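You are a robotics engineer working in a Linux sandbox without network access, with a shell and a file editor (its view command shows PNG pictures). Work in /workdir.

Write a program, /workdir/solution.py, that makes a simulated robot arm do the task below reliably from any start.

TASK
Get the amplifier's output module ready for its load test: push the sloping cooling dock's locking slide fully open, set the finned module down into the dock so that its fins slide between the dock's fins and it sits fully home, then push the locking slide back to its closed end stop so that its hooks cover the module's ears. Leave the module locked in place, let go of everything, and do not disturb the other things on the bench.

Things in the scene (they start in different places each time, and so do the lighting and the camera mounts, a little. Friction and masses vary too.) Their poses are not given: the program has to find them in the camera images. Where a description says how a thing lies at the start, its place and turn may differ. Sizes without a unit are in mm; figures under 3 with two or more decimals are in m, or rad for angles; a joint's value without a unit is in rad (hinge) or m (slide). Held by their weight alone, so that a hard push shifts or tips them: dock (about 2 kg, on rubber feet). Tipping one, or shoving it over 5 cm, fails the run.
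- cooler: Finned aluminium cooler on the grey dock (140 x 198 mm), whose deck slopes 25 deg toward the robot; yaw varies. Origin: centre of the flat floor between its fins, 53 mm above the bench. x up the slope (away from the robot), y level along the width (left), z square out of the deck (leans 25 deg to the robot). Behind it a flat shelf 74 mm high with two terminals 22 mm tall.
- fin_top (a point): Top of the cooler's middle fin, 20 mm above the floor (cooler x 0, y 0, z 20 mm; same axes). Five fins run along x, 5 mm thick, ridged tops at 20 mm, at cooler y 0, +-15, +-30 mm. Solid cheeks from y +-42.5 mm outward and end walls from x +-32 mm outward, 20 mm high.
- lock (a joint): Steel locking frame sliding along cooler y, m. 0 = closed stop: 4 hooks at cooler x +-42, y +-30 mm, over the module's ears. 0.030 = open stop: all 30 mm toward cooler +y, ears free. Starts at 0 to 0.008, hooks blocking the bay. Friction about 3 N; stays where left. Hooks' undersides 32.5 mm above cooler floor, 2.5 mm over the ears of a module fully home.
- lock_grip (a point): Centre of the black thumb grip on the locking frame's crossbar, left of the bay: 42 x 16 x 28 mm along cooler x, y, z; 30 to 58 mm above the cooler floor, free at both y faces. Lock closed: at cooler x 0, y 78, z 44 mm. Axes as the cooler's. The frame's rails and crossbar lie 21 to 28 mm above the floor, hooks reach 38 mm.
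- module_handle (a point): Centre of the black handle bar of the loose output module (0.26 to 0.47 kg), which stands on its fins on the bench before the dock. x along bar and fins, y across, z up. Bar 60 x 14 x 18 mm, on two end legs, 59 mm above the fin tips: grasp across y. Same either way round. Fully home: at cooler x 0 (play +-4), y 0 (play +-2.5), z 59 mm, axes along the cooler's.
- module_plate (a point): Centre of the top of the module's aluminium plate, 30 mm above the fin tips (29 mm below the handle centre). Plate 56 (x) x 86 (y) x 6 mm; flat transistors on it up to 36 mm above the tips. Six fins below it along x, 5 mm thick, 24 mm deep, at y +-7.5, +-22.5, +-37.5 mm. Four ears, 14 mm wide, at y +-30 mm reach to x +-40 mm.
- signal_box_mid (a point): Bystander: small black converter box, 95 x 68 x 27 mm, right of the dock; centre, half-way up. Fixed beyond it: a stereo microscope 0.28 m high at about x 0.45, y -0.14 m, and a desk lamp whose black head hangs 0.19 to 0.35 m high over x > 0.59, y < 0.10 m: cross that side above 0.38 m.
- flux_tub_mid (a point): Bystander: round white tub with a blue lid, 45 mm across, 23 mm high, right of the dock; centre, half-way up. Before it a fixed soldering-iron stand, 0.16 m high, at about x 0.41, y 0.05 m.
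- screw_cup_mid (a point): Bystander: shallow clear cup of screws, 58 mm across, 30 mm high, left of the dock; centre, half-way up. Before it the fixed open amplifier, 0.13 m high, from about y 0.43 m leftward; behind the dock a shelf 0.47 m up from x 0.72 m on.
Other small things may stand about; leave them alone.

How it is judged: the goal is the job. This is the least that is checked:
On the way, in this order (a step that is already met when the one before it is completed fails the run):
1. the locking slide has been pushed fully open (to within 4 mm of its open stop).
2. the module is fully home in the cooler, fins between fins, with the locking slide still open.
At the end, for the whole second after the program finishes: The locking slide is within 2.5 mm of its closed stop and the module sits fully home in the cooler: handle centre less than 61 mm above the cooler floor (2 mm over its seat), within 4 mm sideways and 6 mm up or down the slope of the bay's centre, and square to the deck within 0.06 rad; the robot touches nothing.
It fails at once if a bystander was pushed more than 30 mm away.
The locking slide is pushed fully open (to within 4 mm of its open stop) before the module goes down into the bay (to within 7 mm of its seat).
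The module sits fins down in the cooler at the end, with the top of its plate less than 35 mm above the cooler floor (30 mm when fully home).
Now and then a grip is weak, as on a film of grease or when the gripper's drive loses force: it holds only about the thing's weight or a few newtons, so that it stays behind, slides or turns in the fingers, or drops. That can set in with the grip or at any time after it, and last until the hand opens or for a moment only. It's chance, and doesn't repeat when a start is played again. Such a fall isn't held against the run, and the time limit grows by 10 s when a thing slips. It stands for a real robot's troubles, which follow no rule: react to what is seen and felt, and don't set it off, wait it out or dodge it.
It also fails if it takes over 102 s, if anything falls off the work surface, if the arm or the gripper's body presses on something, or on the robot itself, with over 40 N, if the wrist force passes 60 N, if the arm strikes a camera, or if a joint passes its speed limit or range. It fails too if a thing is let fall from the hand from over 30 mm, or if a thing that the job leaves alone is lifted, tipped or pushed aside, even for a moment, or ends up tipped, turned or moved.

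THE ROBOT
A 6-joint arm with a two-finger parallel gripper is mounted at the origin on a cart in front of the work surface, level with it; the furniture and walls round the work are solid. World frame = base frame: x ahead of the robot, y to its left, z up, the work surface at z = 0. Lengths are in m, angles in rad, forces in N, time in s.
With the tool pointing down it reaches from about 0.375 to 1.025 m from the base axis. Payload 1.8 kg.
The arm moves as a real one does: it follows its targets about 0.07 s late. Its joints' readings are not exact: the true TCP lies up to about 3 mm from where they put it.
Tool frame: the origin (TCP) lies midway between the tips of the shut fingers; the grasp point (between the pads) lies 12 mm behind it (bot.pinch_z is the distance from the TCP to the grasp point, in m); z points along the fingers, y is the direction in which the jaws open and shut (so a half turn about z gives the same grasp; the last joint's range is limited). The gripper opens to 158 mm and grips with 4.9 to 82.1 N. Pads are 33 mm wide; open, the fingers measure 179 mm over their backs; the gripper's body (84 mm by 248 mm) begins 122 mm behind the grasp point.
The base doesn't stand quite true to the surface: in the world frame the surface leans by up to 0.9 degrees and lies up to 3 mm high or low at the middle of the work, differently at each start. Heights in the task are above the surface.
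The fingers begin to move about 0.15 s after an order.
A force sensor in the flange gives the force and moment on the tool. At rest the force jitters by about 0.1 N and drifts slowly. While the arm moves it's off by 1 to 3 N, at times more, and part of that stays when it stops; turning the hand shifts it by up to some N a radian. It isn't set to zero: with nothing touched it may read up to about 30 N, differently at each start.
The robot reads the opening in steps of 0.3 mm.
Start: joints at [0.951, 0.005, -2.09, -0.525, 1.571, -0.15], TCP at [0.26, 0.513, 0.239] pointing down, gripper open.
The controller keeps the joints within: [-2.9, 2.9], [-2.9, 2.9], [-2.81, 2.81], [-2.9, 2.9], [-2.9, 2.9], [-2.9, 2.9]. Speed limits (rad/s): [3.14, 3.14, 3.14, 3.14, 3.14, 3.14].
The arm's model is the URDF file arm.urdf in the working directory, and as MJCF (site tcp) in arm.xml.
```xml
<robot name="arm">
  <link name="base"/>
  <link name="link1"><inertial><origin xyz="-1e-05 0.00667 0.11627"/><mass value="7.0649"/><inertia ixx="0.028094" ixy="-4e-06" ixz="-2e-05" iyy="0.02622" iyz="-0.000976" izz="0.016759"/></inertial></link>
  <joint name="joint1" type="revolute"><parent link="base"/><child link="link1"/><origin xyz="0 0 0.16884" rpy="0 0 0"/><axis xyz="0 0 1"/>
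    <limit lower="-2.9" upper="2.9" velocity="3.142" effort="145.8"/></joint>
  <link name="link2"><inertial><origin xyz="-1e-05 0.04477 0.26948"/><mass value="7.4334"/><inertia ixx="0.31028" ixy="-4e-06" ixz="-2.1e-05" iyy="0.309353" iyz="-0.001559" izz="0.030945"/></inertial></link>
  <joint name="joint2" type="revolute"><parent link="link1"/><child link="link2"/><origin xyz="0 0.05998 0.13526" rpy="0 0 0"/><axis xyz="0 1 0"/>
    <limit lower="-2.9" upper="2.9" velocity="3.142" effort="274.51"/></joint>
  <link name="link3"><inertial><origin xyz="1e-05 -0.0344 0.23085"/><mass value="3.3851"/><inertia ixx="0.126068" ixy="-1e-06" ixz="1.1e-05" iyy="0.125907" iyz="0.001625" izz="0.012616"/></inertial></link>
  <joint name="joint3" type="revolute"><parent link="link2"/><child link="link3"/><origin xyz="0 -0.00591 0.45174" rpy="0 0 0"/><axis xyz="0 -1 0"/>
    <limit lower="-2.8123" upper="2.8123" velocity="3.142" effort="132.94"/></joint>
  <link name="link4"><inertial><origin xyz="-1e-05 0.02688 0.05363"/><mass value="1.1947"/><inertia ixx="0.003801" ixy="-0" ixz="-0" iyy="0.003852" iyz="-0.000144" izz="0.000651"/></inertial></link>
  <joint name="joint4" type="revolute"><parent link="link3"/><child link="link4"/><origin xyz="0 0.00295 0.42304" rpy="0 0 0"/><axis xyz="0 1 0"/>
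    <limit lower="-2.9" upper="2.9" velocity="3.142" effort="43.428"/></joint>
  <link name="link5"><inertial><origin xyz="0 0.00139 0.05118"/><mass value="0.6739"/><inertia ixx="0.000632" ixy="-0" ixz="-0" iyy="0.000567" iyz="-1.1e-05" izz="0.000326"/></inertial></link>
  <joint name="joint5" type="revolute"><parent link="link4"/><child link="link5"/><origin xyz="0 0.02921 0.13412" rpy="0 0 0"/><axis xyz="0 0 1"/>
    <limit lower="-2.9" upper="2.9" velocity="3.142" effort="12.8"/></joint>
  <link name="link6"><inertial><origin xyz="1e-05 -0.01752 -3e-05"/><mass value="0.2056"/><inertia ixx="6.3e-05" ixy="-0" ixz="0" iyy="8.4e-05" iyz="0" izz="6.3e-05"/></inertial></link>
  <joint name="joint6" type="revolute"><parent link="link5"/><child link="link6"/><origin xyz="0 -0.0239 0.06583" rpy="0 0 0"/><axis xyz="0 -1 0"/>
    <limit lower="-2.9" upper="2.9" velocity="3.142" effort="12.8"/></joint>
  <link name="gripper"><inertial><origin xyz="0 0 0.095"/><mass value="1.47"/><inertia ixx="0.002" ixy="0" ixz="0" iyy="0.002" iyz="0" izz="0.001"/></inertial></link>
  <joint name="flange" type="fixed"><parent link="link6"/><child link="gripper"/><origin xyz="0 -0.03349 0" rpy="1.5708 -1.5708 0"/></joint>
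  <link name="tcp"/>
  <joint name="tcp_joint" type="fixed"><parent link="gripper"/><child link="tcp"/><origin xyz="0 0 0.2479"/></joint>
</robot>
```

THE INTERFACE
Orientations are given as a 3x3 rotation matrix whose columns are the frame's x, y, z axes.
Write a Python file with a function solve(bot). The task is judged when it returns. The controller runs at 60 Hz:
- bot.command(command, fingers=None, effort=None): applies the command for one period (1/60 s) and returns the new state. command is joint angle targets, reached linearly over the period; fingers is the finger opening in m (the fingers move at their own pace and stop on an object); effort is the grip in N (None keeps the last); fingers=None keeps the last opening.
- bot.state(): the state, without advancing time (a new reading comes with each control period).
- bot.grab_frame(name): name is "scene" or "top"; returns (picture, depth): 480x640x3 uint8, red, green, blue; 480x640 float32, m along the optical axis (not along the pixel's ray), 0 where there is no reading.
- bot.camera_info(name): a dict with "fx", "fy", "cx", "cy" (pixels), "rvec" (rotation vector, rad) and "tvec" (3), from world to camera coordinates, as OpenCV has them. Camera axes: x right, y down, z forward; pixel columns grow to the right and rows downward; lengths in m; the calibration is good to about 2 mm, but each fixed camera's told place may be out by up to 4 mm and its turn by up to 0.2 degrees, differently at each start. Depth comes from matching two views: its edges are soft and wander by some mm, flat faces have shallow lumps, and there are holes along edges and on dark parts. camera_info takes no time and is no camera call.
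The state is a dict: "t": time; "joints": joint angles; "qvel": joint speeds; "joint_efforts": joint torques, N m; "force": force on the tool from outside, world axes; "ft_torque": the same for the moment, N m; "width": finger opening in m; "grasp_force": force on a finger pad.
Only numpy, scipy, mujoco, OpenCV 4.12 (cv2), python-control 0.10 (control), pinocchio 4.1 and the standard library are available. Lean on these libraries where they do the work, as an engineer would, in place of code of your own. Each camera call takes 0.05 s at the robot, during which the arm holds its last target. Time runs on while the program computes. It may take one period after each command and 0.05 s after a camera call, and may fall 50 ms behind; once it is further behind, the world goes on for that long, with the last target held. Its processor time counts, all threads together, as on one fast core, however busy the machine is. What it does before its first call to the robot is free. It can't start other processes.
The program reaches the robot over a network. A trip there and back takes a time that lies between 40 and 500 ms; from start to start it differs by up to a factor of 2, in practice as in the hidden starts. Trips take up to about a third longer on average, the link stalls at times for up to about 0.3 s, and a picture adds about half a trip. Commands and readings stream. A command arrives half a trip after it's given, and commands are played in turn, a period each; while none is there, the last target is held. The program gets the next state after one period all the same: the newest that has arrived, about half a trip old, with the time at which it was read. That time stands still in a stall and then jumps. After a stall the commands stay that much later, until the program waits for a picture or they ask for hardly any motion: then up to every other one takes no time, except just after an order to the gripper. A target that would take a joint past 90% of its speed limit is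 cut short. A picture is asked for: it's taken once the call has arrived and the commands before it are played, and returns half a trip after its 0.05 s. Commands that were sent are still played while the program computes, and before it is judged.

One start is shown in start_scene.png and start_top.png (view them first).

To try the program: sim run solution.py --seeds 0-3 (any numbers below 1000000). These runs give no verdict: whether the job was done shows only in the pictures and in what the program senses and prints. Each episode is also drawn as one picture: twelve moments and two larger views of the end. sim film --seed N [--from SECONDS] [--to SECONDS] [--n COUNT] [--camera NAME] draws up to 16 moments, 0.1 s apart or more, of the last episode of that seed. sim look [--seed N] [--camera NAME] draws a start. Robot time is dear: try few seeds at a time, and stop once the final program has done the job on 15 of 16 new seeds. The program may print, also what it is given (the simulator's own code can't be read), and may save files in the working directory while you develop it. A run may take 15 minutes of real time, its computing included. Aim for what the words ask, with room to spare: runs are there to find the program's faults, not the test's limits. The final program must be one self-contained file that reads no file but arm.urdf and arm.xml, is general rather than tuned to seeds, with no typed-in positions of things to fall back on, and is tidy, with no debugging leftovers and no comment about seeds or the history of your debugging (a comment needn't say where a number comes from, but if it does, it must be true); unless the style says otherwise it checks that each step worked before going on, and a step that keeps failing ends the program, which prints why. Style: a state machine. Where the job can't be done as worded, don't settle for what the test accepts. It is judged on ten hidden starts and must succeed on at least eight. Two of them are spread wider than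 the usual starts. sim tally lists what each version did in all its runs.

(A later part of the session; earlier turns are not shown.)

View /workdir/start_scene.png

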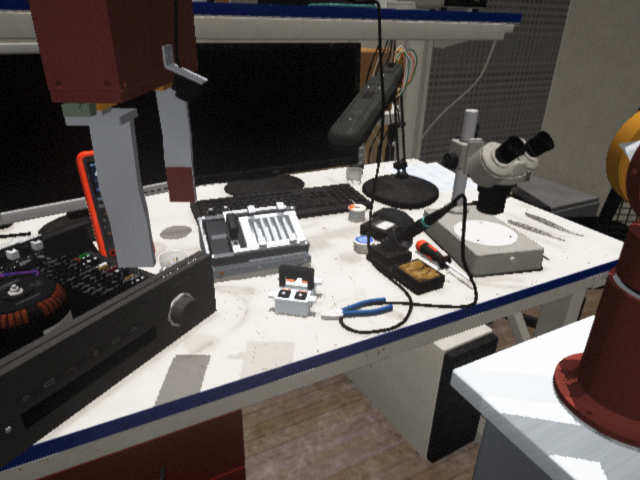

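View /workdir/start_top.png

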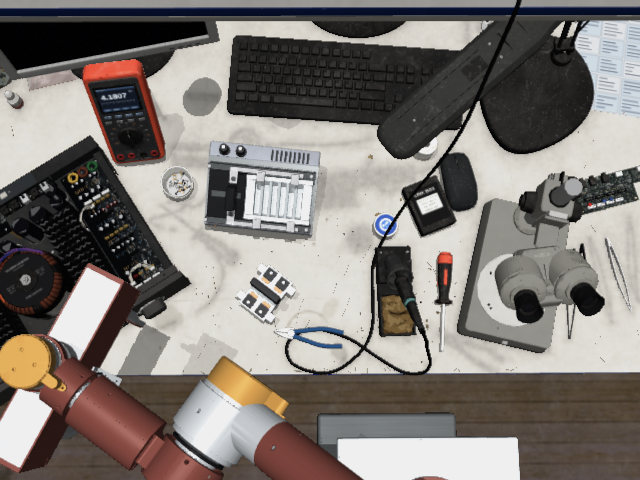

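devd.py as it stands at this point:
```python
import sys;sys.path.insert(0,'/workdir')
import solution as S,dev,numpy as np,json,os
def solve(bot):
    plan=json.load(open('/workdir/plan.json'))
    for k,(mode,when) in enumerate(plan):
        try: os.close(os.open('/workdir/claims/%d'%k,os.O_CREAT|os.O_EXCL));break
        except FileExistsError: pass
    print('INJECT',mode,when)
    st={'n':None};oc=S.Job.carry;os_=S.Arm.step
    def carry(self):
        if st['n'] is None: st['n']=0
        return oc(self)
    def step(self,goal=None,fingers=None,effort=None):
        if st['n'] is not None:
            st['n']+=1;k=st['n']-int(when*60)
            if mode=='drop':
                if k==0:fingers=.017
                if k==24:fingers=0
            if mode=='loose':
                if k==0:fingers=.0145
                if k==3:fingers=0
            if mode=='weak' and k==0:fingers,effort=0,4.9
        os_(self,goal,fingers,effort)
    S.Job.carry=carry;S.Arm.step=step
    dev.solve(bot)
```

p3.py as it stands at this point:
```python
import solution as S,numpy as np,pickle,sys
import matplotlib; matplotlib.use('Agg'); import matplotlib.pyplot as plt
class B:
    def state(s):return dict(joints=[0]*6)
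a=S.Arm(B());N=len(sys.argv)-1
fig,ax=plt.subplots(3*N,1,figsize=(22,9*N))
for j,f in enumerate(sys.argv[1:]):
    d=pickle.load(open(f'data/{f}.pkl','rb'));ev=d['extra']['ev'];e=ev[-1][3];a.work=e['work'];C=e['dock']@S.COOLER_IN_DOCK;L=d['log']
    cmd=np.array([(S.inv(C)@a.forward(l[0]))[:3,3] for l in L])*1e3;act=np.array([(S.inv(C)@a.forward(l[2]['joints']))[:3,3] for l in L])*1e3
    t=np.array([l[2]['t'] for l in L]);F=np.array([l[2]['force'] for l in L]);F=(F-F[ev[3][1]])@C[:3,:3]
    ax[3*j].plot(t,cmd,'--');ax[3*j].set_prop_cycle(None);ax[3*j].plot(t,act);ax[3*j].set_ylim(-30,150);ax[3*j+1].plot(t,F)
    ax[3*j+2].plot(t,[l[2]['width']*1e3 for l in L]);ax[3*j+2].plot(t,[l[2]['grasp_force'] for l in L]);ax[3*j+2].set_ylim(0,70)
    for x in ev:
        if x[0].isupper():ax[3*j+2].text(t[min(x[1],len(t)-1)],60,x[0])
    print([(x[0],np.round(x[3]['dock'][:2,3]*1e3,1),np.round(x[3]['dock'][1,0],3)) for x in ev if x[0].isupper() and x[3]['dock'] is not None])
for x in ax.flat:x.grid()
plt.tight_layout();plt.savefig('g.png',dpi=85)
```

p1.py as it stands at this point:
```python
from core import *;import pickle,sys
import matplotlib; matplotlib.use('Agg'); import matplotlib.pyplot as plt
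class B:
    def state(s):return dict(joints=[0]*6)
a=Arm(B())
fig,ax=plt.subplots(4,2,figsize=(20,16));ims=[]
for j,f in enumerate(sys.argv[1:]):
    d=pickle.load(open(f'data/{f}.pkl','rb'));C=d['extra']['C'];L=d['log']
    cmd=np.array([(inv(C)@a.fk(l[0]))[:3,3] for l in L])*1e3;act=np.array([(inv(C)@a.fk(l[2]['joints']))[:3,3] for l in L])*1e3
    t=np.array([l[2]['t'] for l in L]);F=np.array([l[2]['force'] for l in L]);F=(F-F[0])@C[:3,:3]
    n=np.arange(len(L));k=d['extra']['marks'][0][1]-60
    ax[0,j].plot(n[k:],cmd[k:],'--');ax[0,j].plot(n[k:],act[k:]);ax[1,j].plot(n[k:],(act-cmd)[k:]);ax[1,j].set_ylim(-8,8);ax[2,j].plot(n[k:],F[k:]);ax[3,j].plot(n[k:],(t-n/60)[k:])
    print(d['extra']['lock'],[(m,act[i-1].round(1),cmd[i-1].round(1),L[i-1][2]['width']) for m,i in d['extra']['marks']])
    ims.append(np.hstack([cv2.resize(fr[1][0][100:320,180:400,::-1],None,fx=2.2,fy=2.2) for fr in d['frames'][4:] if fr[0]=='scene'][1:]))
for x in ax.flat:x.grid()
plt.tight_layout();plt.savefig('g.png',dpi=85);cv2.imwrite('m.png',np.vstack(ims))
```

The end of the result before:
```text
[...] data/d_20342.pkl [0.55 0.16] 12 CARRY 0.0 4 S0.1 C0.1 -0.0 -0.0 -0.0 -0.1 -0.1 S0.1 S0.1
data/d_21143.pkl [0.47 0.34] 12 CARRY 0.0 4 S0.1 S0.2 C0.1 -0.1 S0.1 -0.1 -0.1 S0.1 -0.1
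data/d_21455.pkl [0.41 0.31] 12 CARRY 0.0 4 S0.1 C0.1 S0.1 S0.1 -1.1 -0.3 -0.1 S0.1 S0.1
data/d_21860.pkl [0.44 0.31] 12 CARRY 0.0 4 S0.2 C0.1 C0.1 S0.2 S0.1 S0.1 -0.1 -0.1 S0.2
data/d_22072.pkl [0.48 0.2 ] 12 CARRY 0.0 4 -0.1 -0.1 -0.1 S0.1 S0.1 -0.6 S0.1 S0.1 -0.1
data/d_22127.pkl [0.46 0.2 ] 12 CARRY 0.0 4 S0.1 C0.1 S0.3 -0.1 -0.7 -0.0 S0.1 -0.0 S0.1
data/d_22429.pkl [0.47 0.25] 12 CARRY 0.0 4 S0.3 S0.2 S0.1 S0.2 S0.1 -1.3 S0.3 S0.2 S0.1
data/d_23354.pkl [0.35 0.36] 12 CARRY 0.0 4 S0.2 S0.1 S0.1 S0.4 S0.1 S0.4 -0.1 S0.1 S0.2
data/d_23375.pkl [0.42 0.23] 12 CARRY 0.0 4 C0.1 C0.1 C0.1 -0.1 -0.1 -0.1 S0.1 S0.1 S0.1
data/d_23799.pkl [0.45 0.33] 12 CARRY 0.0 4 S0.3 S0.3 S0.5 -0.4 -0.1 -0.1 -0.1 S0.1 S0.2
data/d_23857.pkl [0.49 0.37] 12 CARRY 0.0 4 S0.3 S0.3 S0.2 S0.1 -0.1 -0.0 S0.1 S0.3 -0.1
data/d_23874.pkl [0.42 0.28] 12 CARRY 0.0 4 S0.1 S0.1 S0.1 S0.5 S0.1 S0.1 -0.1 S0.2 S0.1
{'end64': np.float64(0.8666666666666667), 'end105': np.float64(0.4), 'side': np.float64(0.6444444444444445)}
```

```bash
cd /workdir; cat > off2.py <<'E'
exec(open('off.py').read().split('rng=')[0])
import matplotlib; matplotlib.use('Agg'); import matplotlib.pyplot as plt
fig,ax=plt.subplots(1,2,figsize=(20,9))
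for a,f in zip(ax,('d_20342','d_21143')):
    j=S.Job(B(pickle.load(open(f'data/{f}.pkl','rb'))));j.survey();j.lock=.03;w,_=j.choose_grasp()
    a.imshow(j.planner.heights,origin='lower',extent=(-.2,.7,.1,.8),cmap='turbo',vmax=.35);P=S.apply(w[-1],S.BODY_HULL);a.plot(P[:,1],P[:,0],'w.',ms=3);a.plot(j.spots[:,1],j.spots[:,0],'r+');a.invert_xaxis()
plt.tight_layout();plt.savefig('g.png',dpi=80)
j.arm.joints=j.lookout
for name,Rm in(('end64',S.turn(y=1.11)),('end105',S.turn(y=1.83)),('side',S.turn(x=1.5)@S.turn(z=0))):
  for yaw in range(0,360,45):
    j.module=S.at_level(S.shift(j.dock[0,3]-.14,j.dock[1,3]+.1)@S.turn(z=np.radians(yaw))@Rm,0);why={}
    g=j.ground()
    for module,grasp,span,state in j.grasp_options():
        tool=module@grasp
        if S.lean(tool@S.DOWN)>.785:continue
        F=np.vstack([S.apply(fr,S.surface(so[:1],.008)) for fr,so in S.hand_parts(tool,span+.026)[1:]])
        near=tool@S.shift(z=-.04)
        if (F[:,2]<g[S.map_cells(F)]+.003).any():r='fing'
        elif not j.planner.clear(S.apply(tool,S.BODY_HULL)):r='hull'
        else:
            w,q=j.planner.route(j.arm.joints,j.arm.target,[S.at_travel_height(near),near,tool])
            r='route' if not w else 'ok' if (j.bay_route if state.name=='CARRY' else j.bench_route)(q,module,grasp) else 'onward'
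        why[r]=why.get(r,0)+1
    print(name,j.module[:2,2].round(1),why)
E
OMP_NUM_THREADS=1 python off2.py
```

View /workdir/g.png

```text
  2.5 s  the dock matches the pictures to 88%, the module to 90%
  2.6 s  the dock matches the pictures to 91%, the module to 91%
end64 [0.9 0. ] {'fing': 4, 'hull': 6, 'route': 3, 'ok': 7}
end64 [0.6 0.6] {'route': 12, 'onward': 1, 'ok': 7}
end64 [0.  0.9] {'hull': 5, 'ok': 12, 'onward': 3}
end64 [-0.6  0.6] {'hull': 4, 'onward': 4, 'ok': 12}
end64 [-0.9  0. ] {'route': 12, 'ok': 7, 'onward': 1}
end64 [-0.6 -0.6] {'hull': 6, 'route': 10, 'ok': 4}
end64 [-0.  -0.9] {'hull': 5, 'onward': 2, 'ok': 13}
end64 [ 0.6 -0.6] {'fing': 8, 'ok': 12}
end105 [1. 0.] {'fing': 8}
end105 [0.7 0.7] {'hull': 4, 'route': 2, 'ok': 2}
end105 [0. 1.] {'hull': 5, 'ok': 1, 'onward': 2}
end105 [-0.7  0.7] {'hull': 6, 'onward': 2}
end105 [-1.  0.] {'route': 8}
end105 [-0.7 -0.7] {'hull': 6, 'route': 2}
end105 [-0. -1.] {'hull': 5, 'ok': 3}
end105 [ 0.7 -0.7] {'fing': 8}
side [ 0. -1.] {'hull': 2, 'ok': 8}
side [ 0.7 -0.7] {'fing': 10}
side [ 1. -0.] {'fing': 10}
side [0.7 0.7] {'fing': 10}
side [0. 1.] {'hull': 3, 'ok': 7}
side [-0.7  0.7] {'hull': 2, 'ok': 8}
side [-1.  0.] {'route': 6, 'ok': 4}
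side [-0.7 -0.7] {'hull': 2, 'route': 6, 'ok': 2}
```

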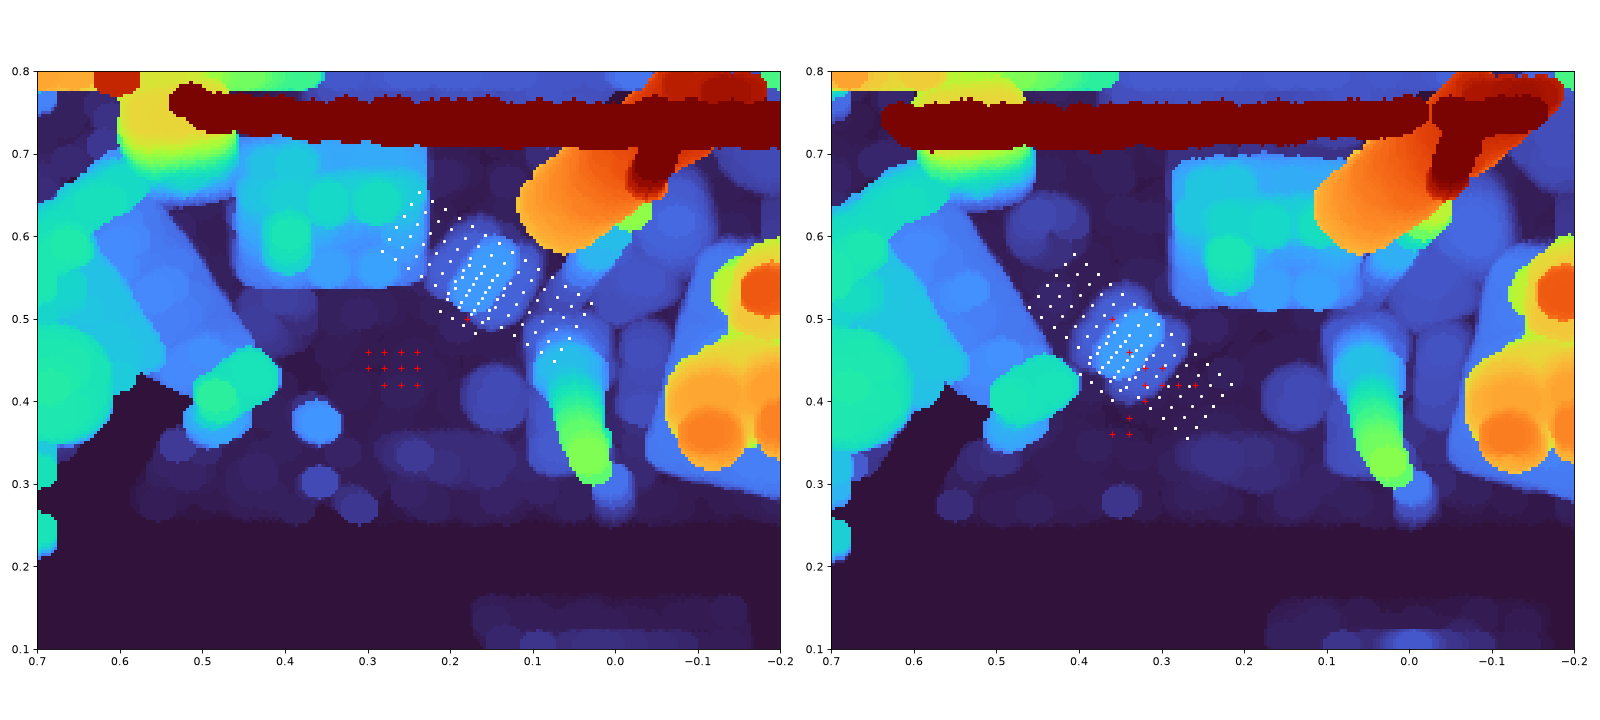

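```bash
cd /workdir; rm -rf claims; mkdir claims; echo '[["drop",2.4],["drop",2.1],["drop",2.7],["drop",2.0],["drop",3.0],["weak",1.5]]' > plan.json; sim run devd.py --seeds 20-25 | grep -v -E "slide felt|gripper seen|SURVEY|FIND_HAND|OPEN_SL|dock matches"
```

```text
seed 20: ran (39.89 s, 4.74 s of it while the program computed)
  peaks (forces smoothed over 0.04 s; joint_speed as a share of its limit): {'wrist_N': 6.68, 'joint_speed': 0.46}
  printed:
    INJECT drop 2.1
     14.0 s  PICK
     20.3 s  CARRY
     23.1 s  the module slipped out of the hand
     23.1 s  FIND_MODULE
     27.7 s  the module leans 1.71 rad and matches the pictures to 45%
     27.7 s  FIND_MODULE
     32.1 s  the module leans 2.62 rad and matches the pictures to 40%
     32.1 s  FIND_MODULE
     36.2 s  the module leans 1.67 rad and matches the pictures to 62%
     36.2 s  module -127.0, -1.3, 44.3 mm and 1.41 rad from its seat
     36.2 s  PICK
     36.2 s  giving up: the module can't be gripped where it lies
    saved d_21143
seed 21: ran (32.4 s, 2.4 s of it while the program computed)
  peaks (forces smoothed over 0.04 s; joint_speed as a share of its limit): {'wrist_N': 6.83, 'joint_speed': 0.45}
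  printed:
    INJECT drop 2.0
     14.3 s  PICK
     21.2 s  CARRY
     24.0 s  the module slipped out of the hand
     24.0 s  FIND_MODULE
     28.7 s  the module leans 2.34 rad and matches the pictures to 88%
     28.7 s  module -147.7, 72.7, 66.9 mm and 2.03 rad from its seat
     28.7 s  PICK
     28.7 s  giving up: the module can't be gripped where it lies
    saved d_20116
seed 22: ran (80.18 s, 3.71 s of it while the program computed)
  peaks (forces smoothed over 0.04 s; joint_speed as a share of its limit): {'wrist_N': 34.75, 'joint_speed': 0.46}
  printed:
    INJECT drop 2.4
     13.8 s  PICK
     19.8 s  CARRY
     22.7 s  INSERT
     24.0 s  the module slipped out of the hand
     24.0 s  FIND_MODULE
     28.5 s  the module leans 0.40 rad and matches the pictures to 83%
     28.5 s  module -33.3, -2.7, 34.2 mm and 0.76 rad from its seat
     28.5 s  PICK
     36.7 s  SET_DOWN
     44.2 s  FIND_MODULE
     48.6 s  the module leans 0.02 rad and matches the pictures to 94%
     48.6 s  module -175.4, 48.0, 22.9 mm and 0.46 rad from its seat
     48.6 s  PICK
     56.3 s  CARRY
     59.2 s  INSERT
     60.0 s  in the fingers it is -0.1 mm along, 0.5 mm up and turned 0.00 rad
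     65.3 s  lowered to 1.1 mm over the seat
     65.6 s  CHECK_SEAT
     67.6 s  module -3.6, 0.1, 0.5 mm and 0.02 rad from its seat
     67.6 s  CLOSE_SLIDE
     78.1 s  module -4.8, -1.7, 0.7 mm and 0.01 rad from its seat
     78.1 s  done: the module is home and locked
    saved d_21860
seed 23: ran (64.09 s, 3.02 s of it while the program computed)
  peaks (forces smoothed over 0.04 s; joint_speed as a share of its limit): {'wrist_N': 17.58, 'joint_speed': 0.85}
  printed:
    INJECT drop 2.7
     14.0 s  PICK
     20.6 s  CARRY
     23.9 s  INSERT
     25.2 s  the module slipped out of the hand
     25.2 s  FIND_MODULE
     30.2 s  the module leans 0.40 rad and matches the pictures to 90%
     30.2 s  module -32.8, 0.1, 34.2 mm and 0.75 rad from its seat
     30.2 s  PICK
     38.8 s  CARRY
     41.3 s  INSERT
     41.6 s  in the fingers it is -0.6 mm along, 1.0 mm up and turned 0.00 rad
     46.9 s  lowered to 1.9 mm over the seat
     47.1 s  CHECK_SEAT
     49.5 s  module -5.3, -3.0, 1.1 mm and 0.05 rad from its seat
     49.5 s  CLOSE_SLIDE
     61.6 s  module -6.3, -4.1, 0.7 mm and 0.04 rad from its seat
     61.6 s  done: the module is home and locked
    saved d_18808
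seed 24: ran (62.72 s, 2.38 s of it while the program computed)
  peaks (forces smoothed over 0.04 s; joint_speed as a share of its limit): {'wrist_N': 16.22, 'joint_speed': 0.59}
  printed:
    INJECT drop 3.0
     13.1 s  PICK
     19.8 s  CARRY
     23.5 s  INSERT
     24.8 s  the module slipped out of the hand
     24.8 s  FIND_MODULE
     29.7 s  the module leans 0.01 rad and matches the pictures to 90%
     29.7 s  module -151.7, 18.7, 11.3 mm and 0.44 rad from its seat
     29.7 s  PICK
     37.9 s  CARRY
     40.7 s  INSERT
     41.4 s  in the fingers it is 0.0 mm along, 1.6 mm up and turned 0.00 rad
     46.7 s  lowered to 1.5 mm over the seat
     47.0 s  CHECK_SEAT
     49.0 s  module -2.8, -0.4, 0.1 mm and 0.01 rad from its seat
     49.0 s  CLOSE_SLIDE
     60.8 s  module -3.6, -1.2, -0.6 mm and 0.03 rad from its seat
     60.8 s  done: the module is home and locked
    saved d_23799
seed 25: ran (45.02 s, 1.56 s of it while the program computed)
  peaks (forces smoothed over 0.04 s; joint_speed as a share of its limit): {'wrist_N': 6.89, 'joint_speed': 0.5}
  printed:
    INJECT weak 1.5
     13.3 s  PICK
     20.2 s  CARRY
     23.9 s  INSERT
     25.1 s  in the fingers it is -1.9 mm along, -4.7 mm up and turned 0.00 rad
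     29.9 s  lowered to 3.3 mm over the seat
     30.2 s  CHECK_SEAT
     32.1 s  module -3.2, -0.2, 0.6 mm and 0.03 rad from its seat
     32.1 s  CLOSE_SLIDE
     43.1 s  module -4.3, -1.7, 0.5 mm and 0.01 rad from its seat
     43.1 s  done: the module is home and locked
    saved d_19741
seed 20 drawn, picture: /workdir/pics/film_27_20.png
seed 21 drawn, picture: /workdir/pics/film_27_21.png
seed 22 drawn, picture: /workdir/pics/film_27_22.png
seed 23 drawn, picture: /workdir/pics/film_27_23.png
seed 24 drawn, picture: /workdir/pics/film_27_24.png
seed 25 drawn, picture: /workdir/pics/film_27_25.png
6 run
```

```bash
cd /workdir; python - <<'E'
import pickle,numpy as np,cv2
rows=[]
for f,i in (('d_21143',-1),('d_20116',-1),('d_21860',10),('d_18808',10)):
    d=pickle.load(open(f'data/{f}.pkl','rb'));fr=d['frames']
    t=[x for x in fr if x[0]=='top'][3];s=fr[[k for k,x in enumerate(fr) if x is t][0]+2]
    rows.append(np.vstack([cv2.resize(t[1][0][140:330,200:400,::-1],None,fx=2.4,fy=2.4,interpolation=2),cv2.resize(s[1][0][180:330,200:400,::-1],None,fx=2.4,fy=2.4,interpolation=2)]))
cv2.imwrite('m.png',np.hstack(rows))
E
python p3.py d_21860 d_18808 >/dev/null
```

View /workdir/m.png

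View /workdir/g.png

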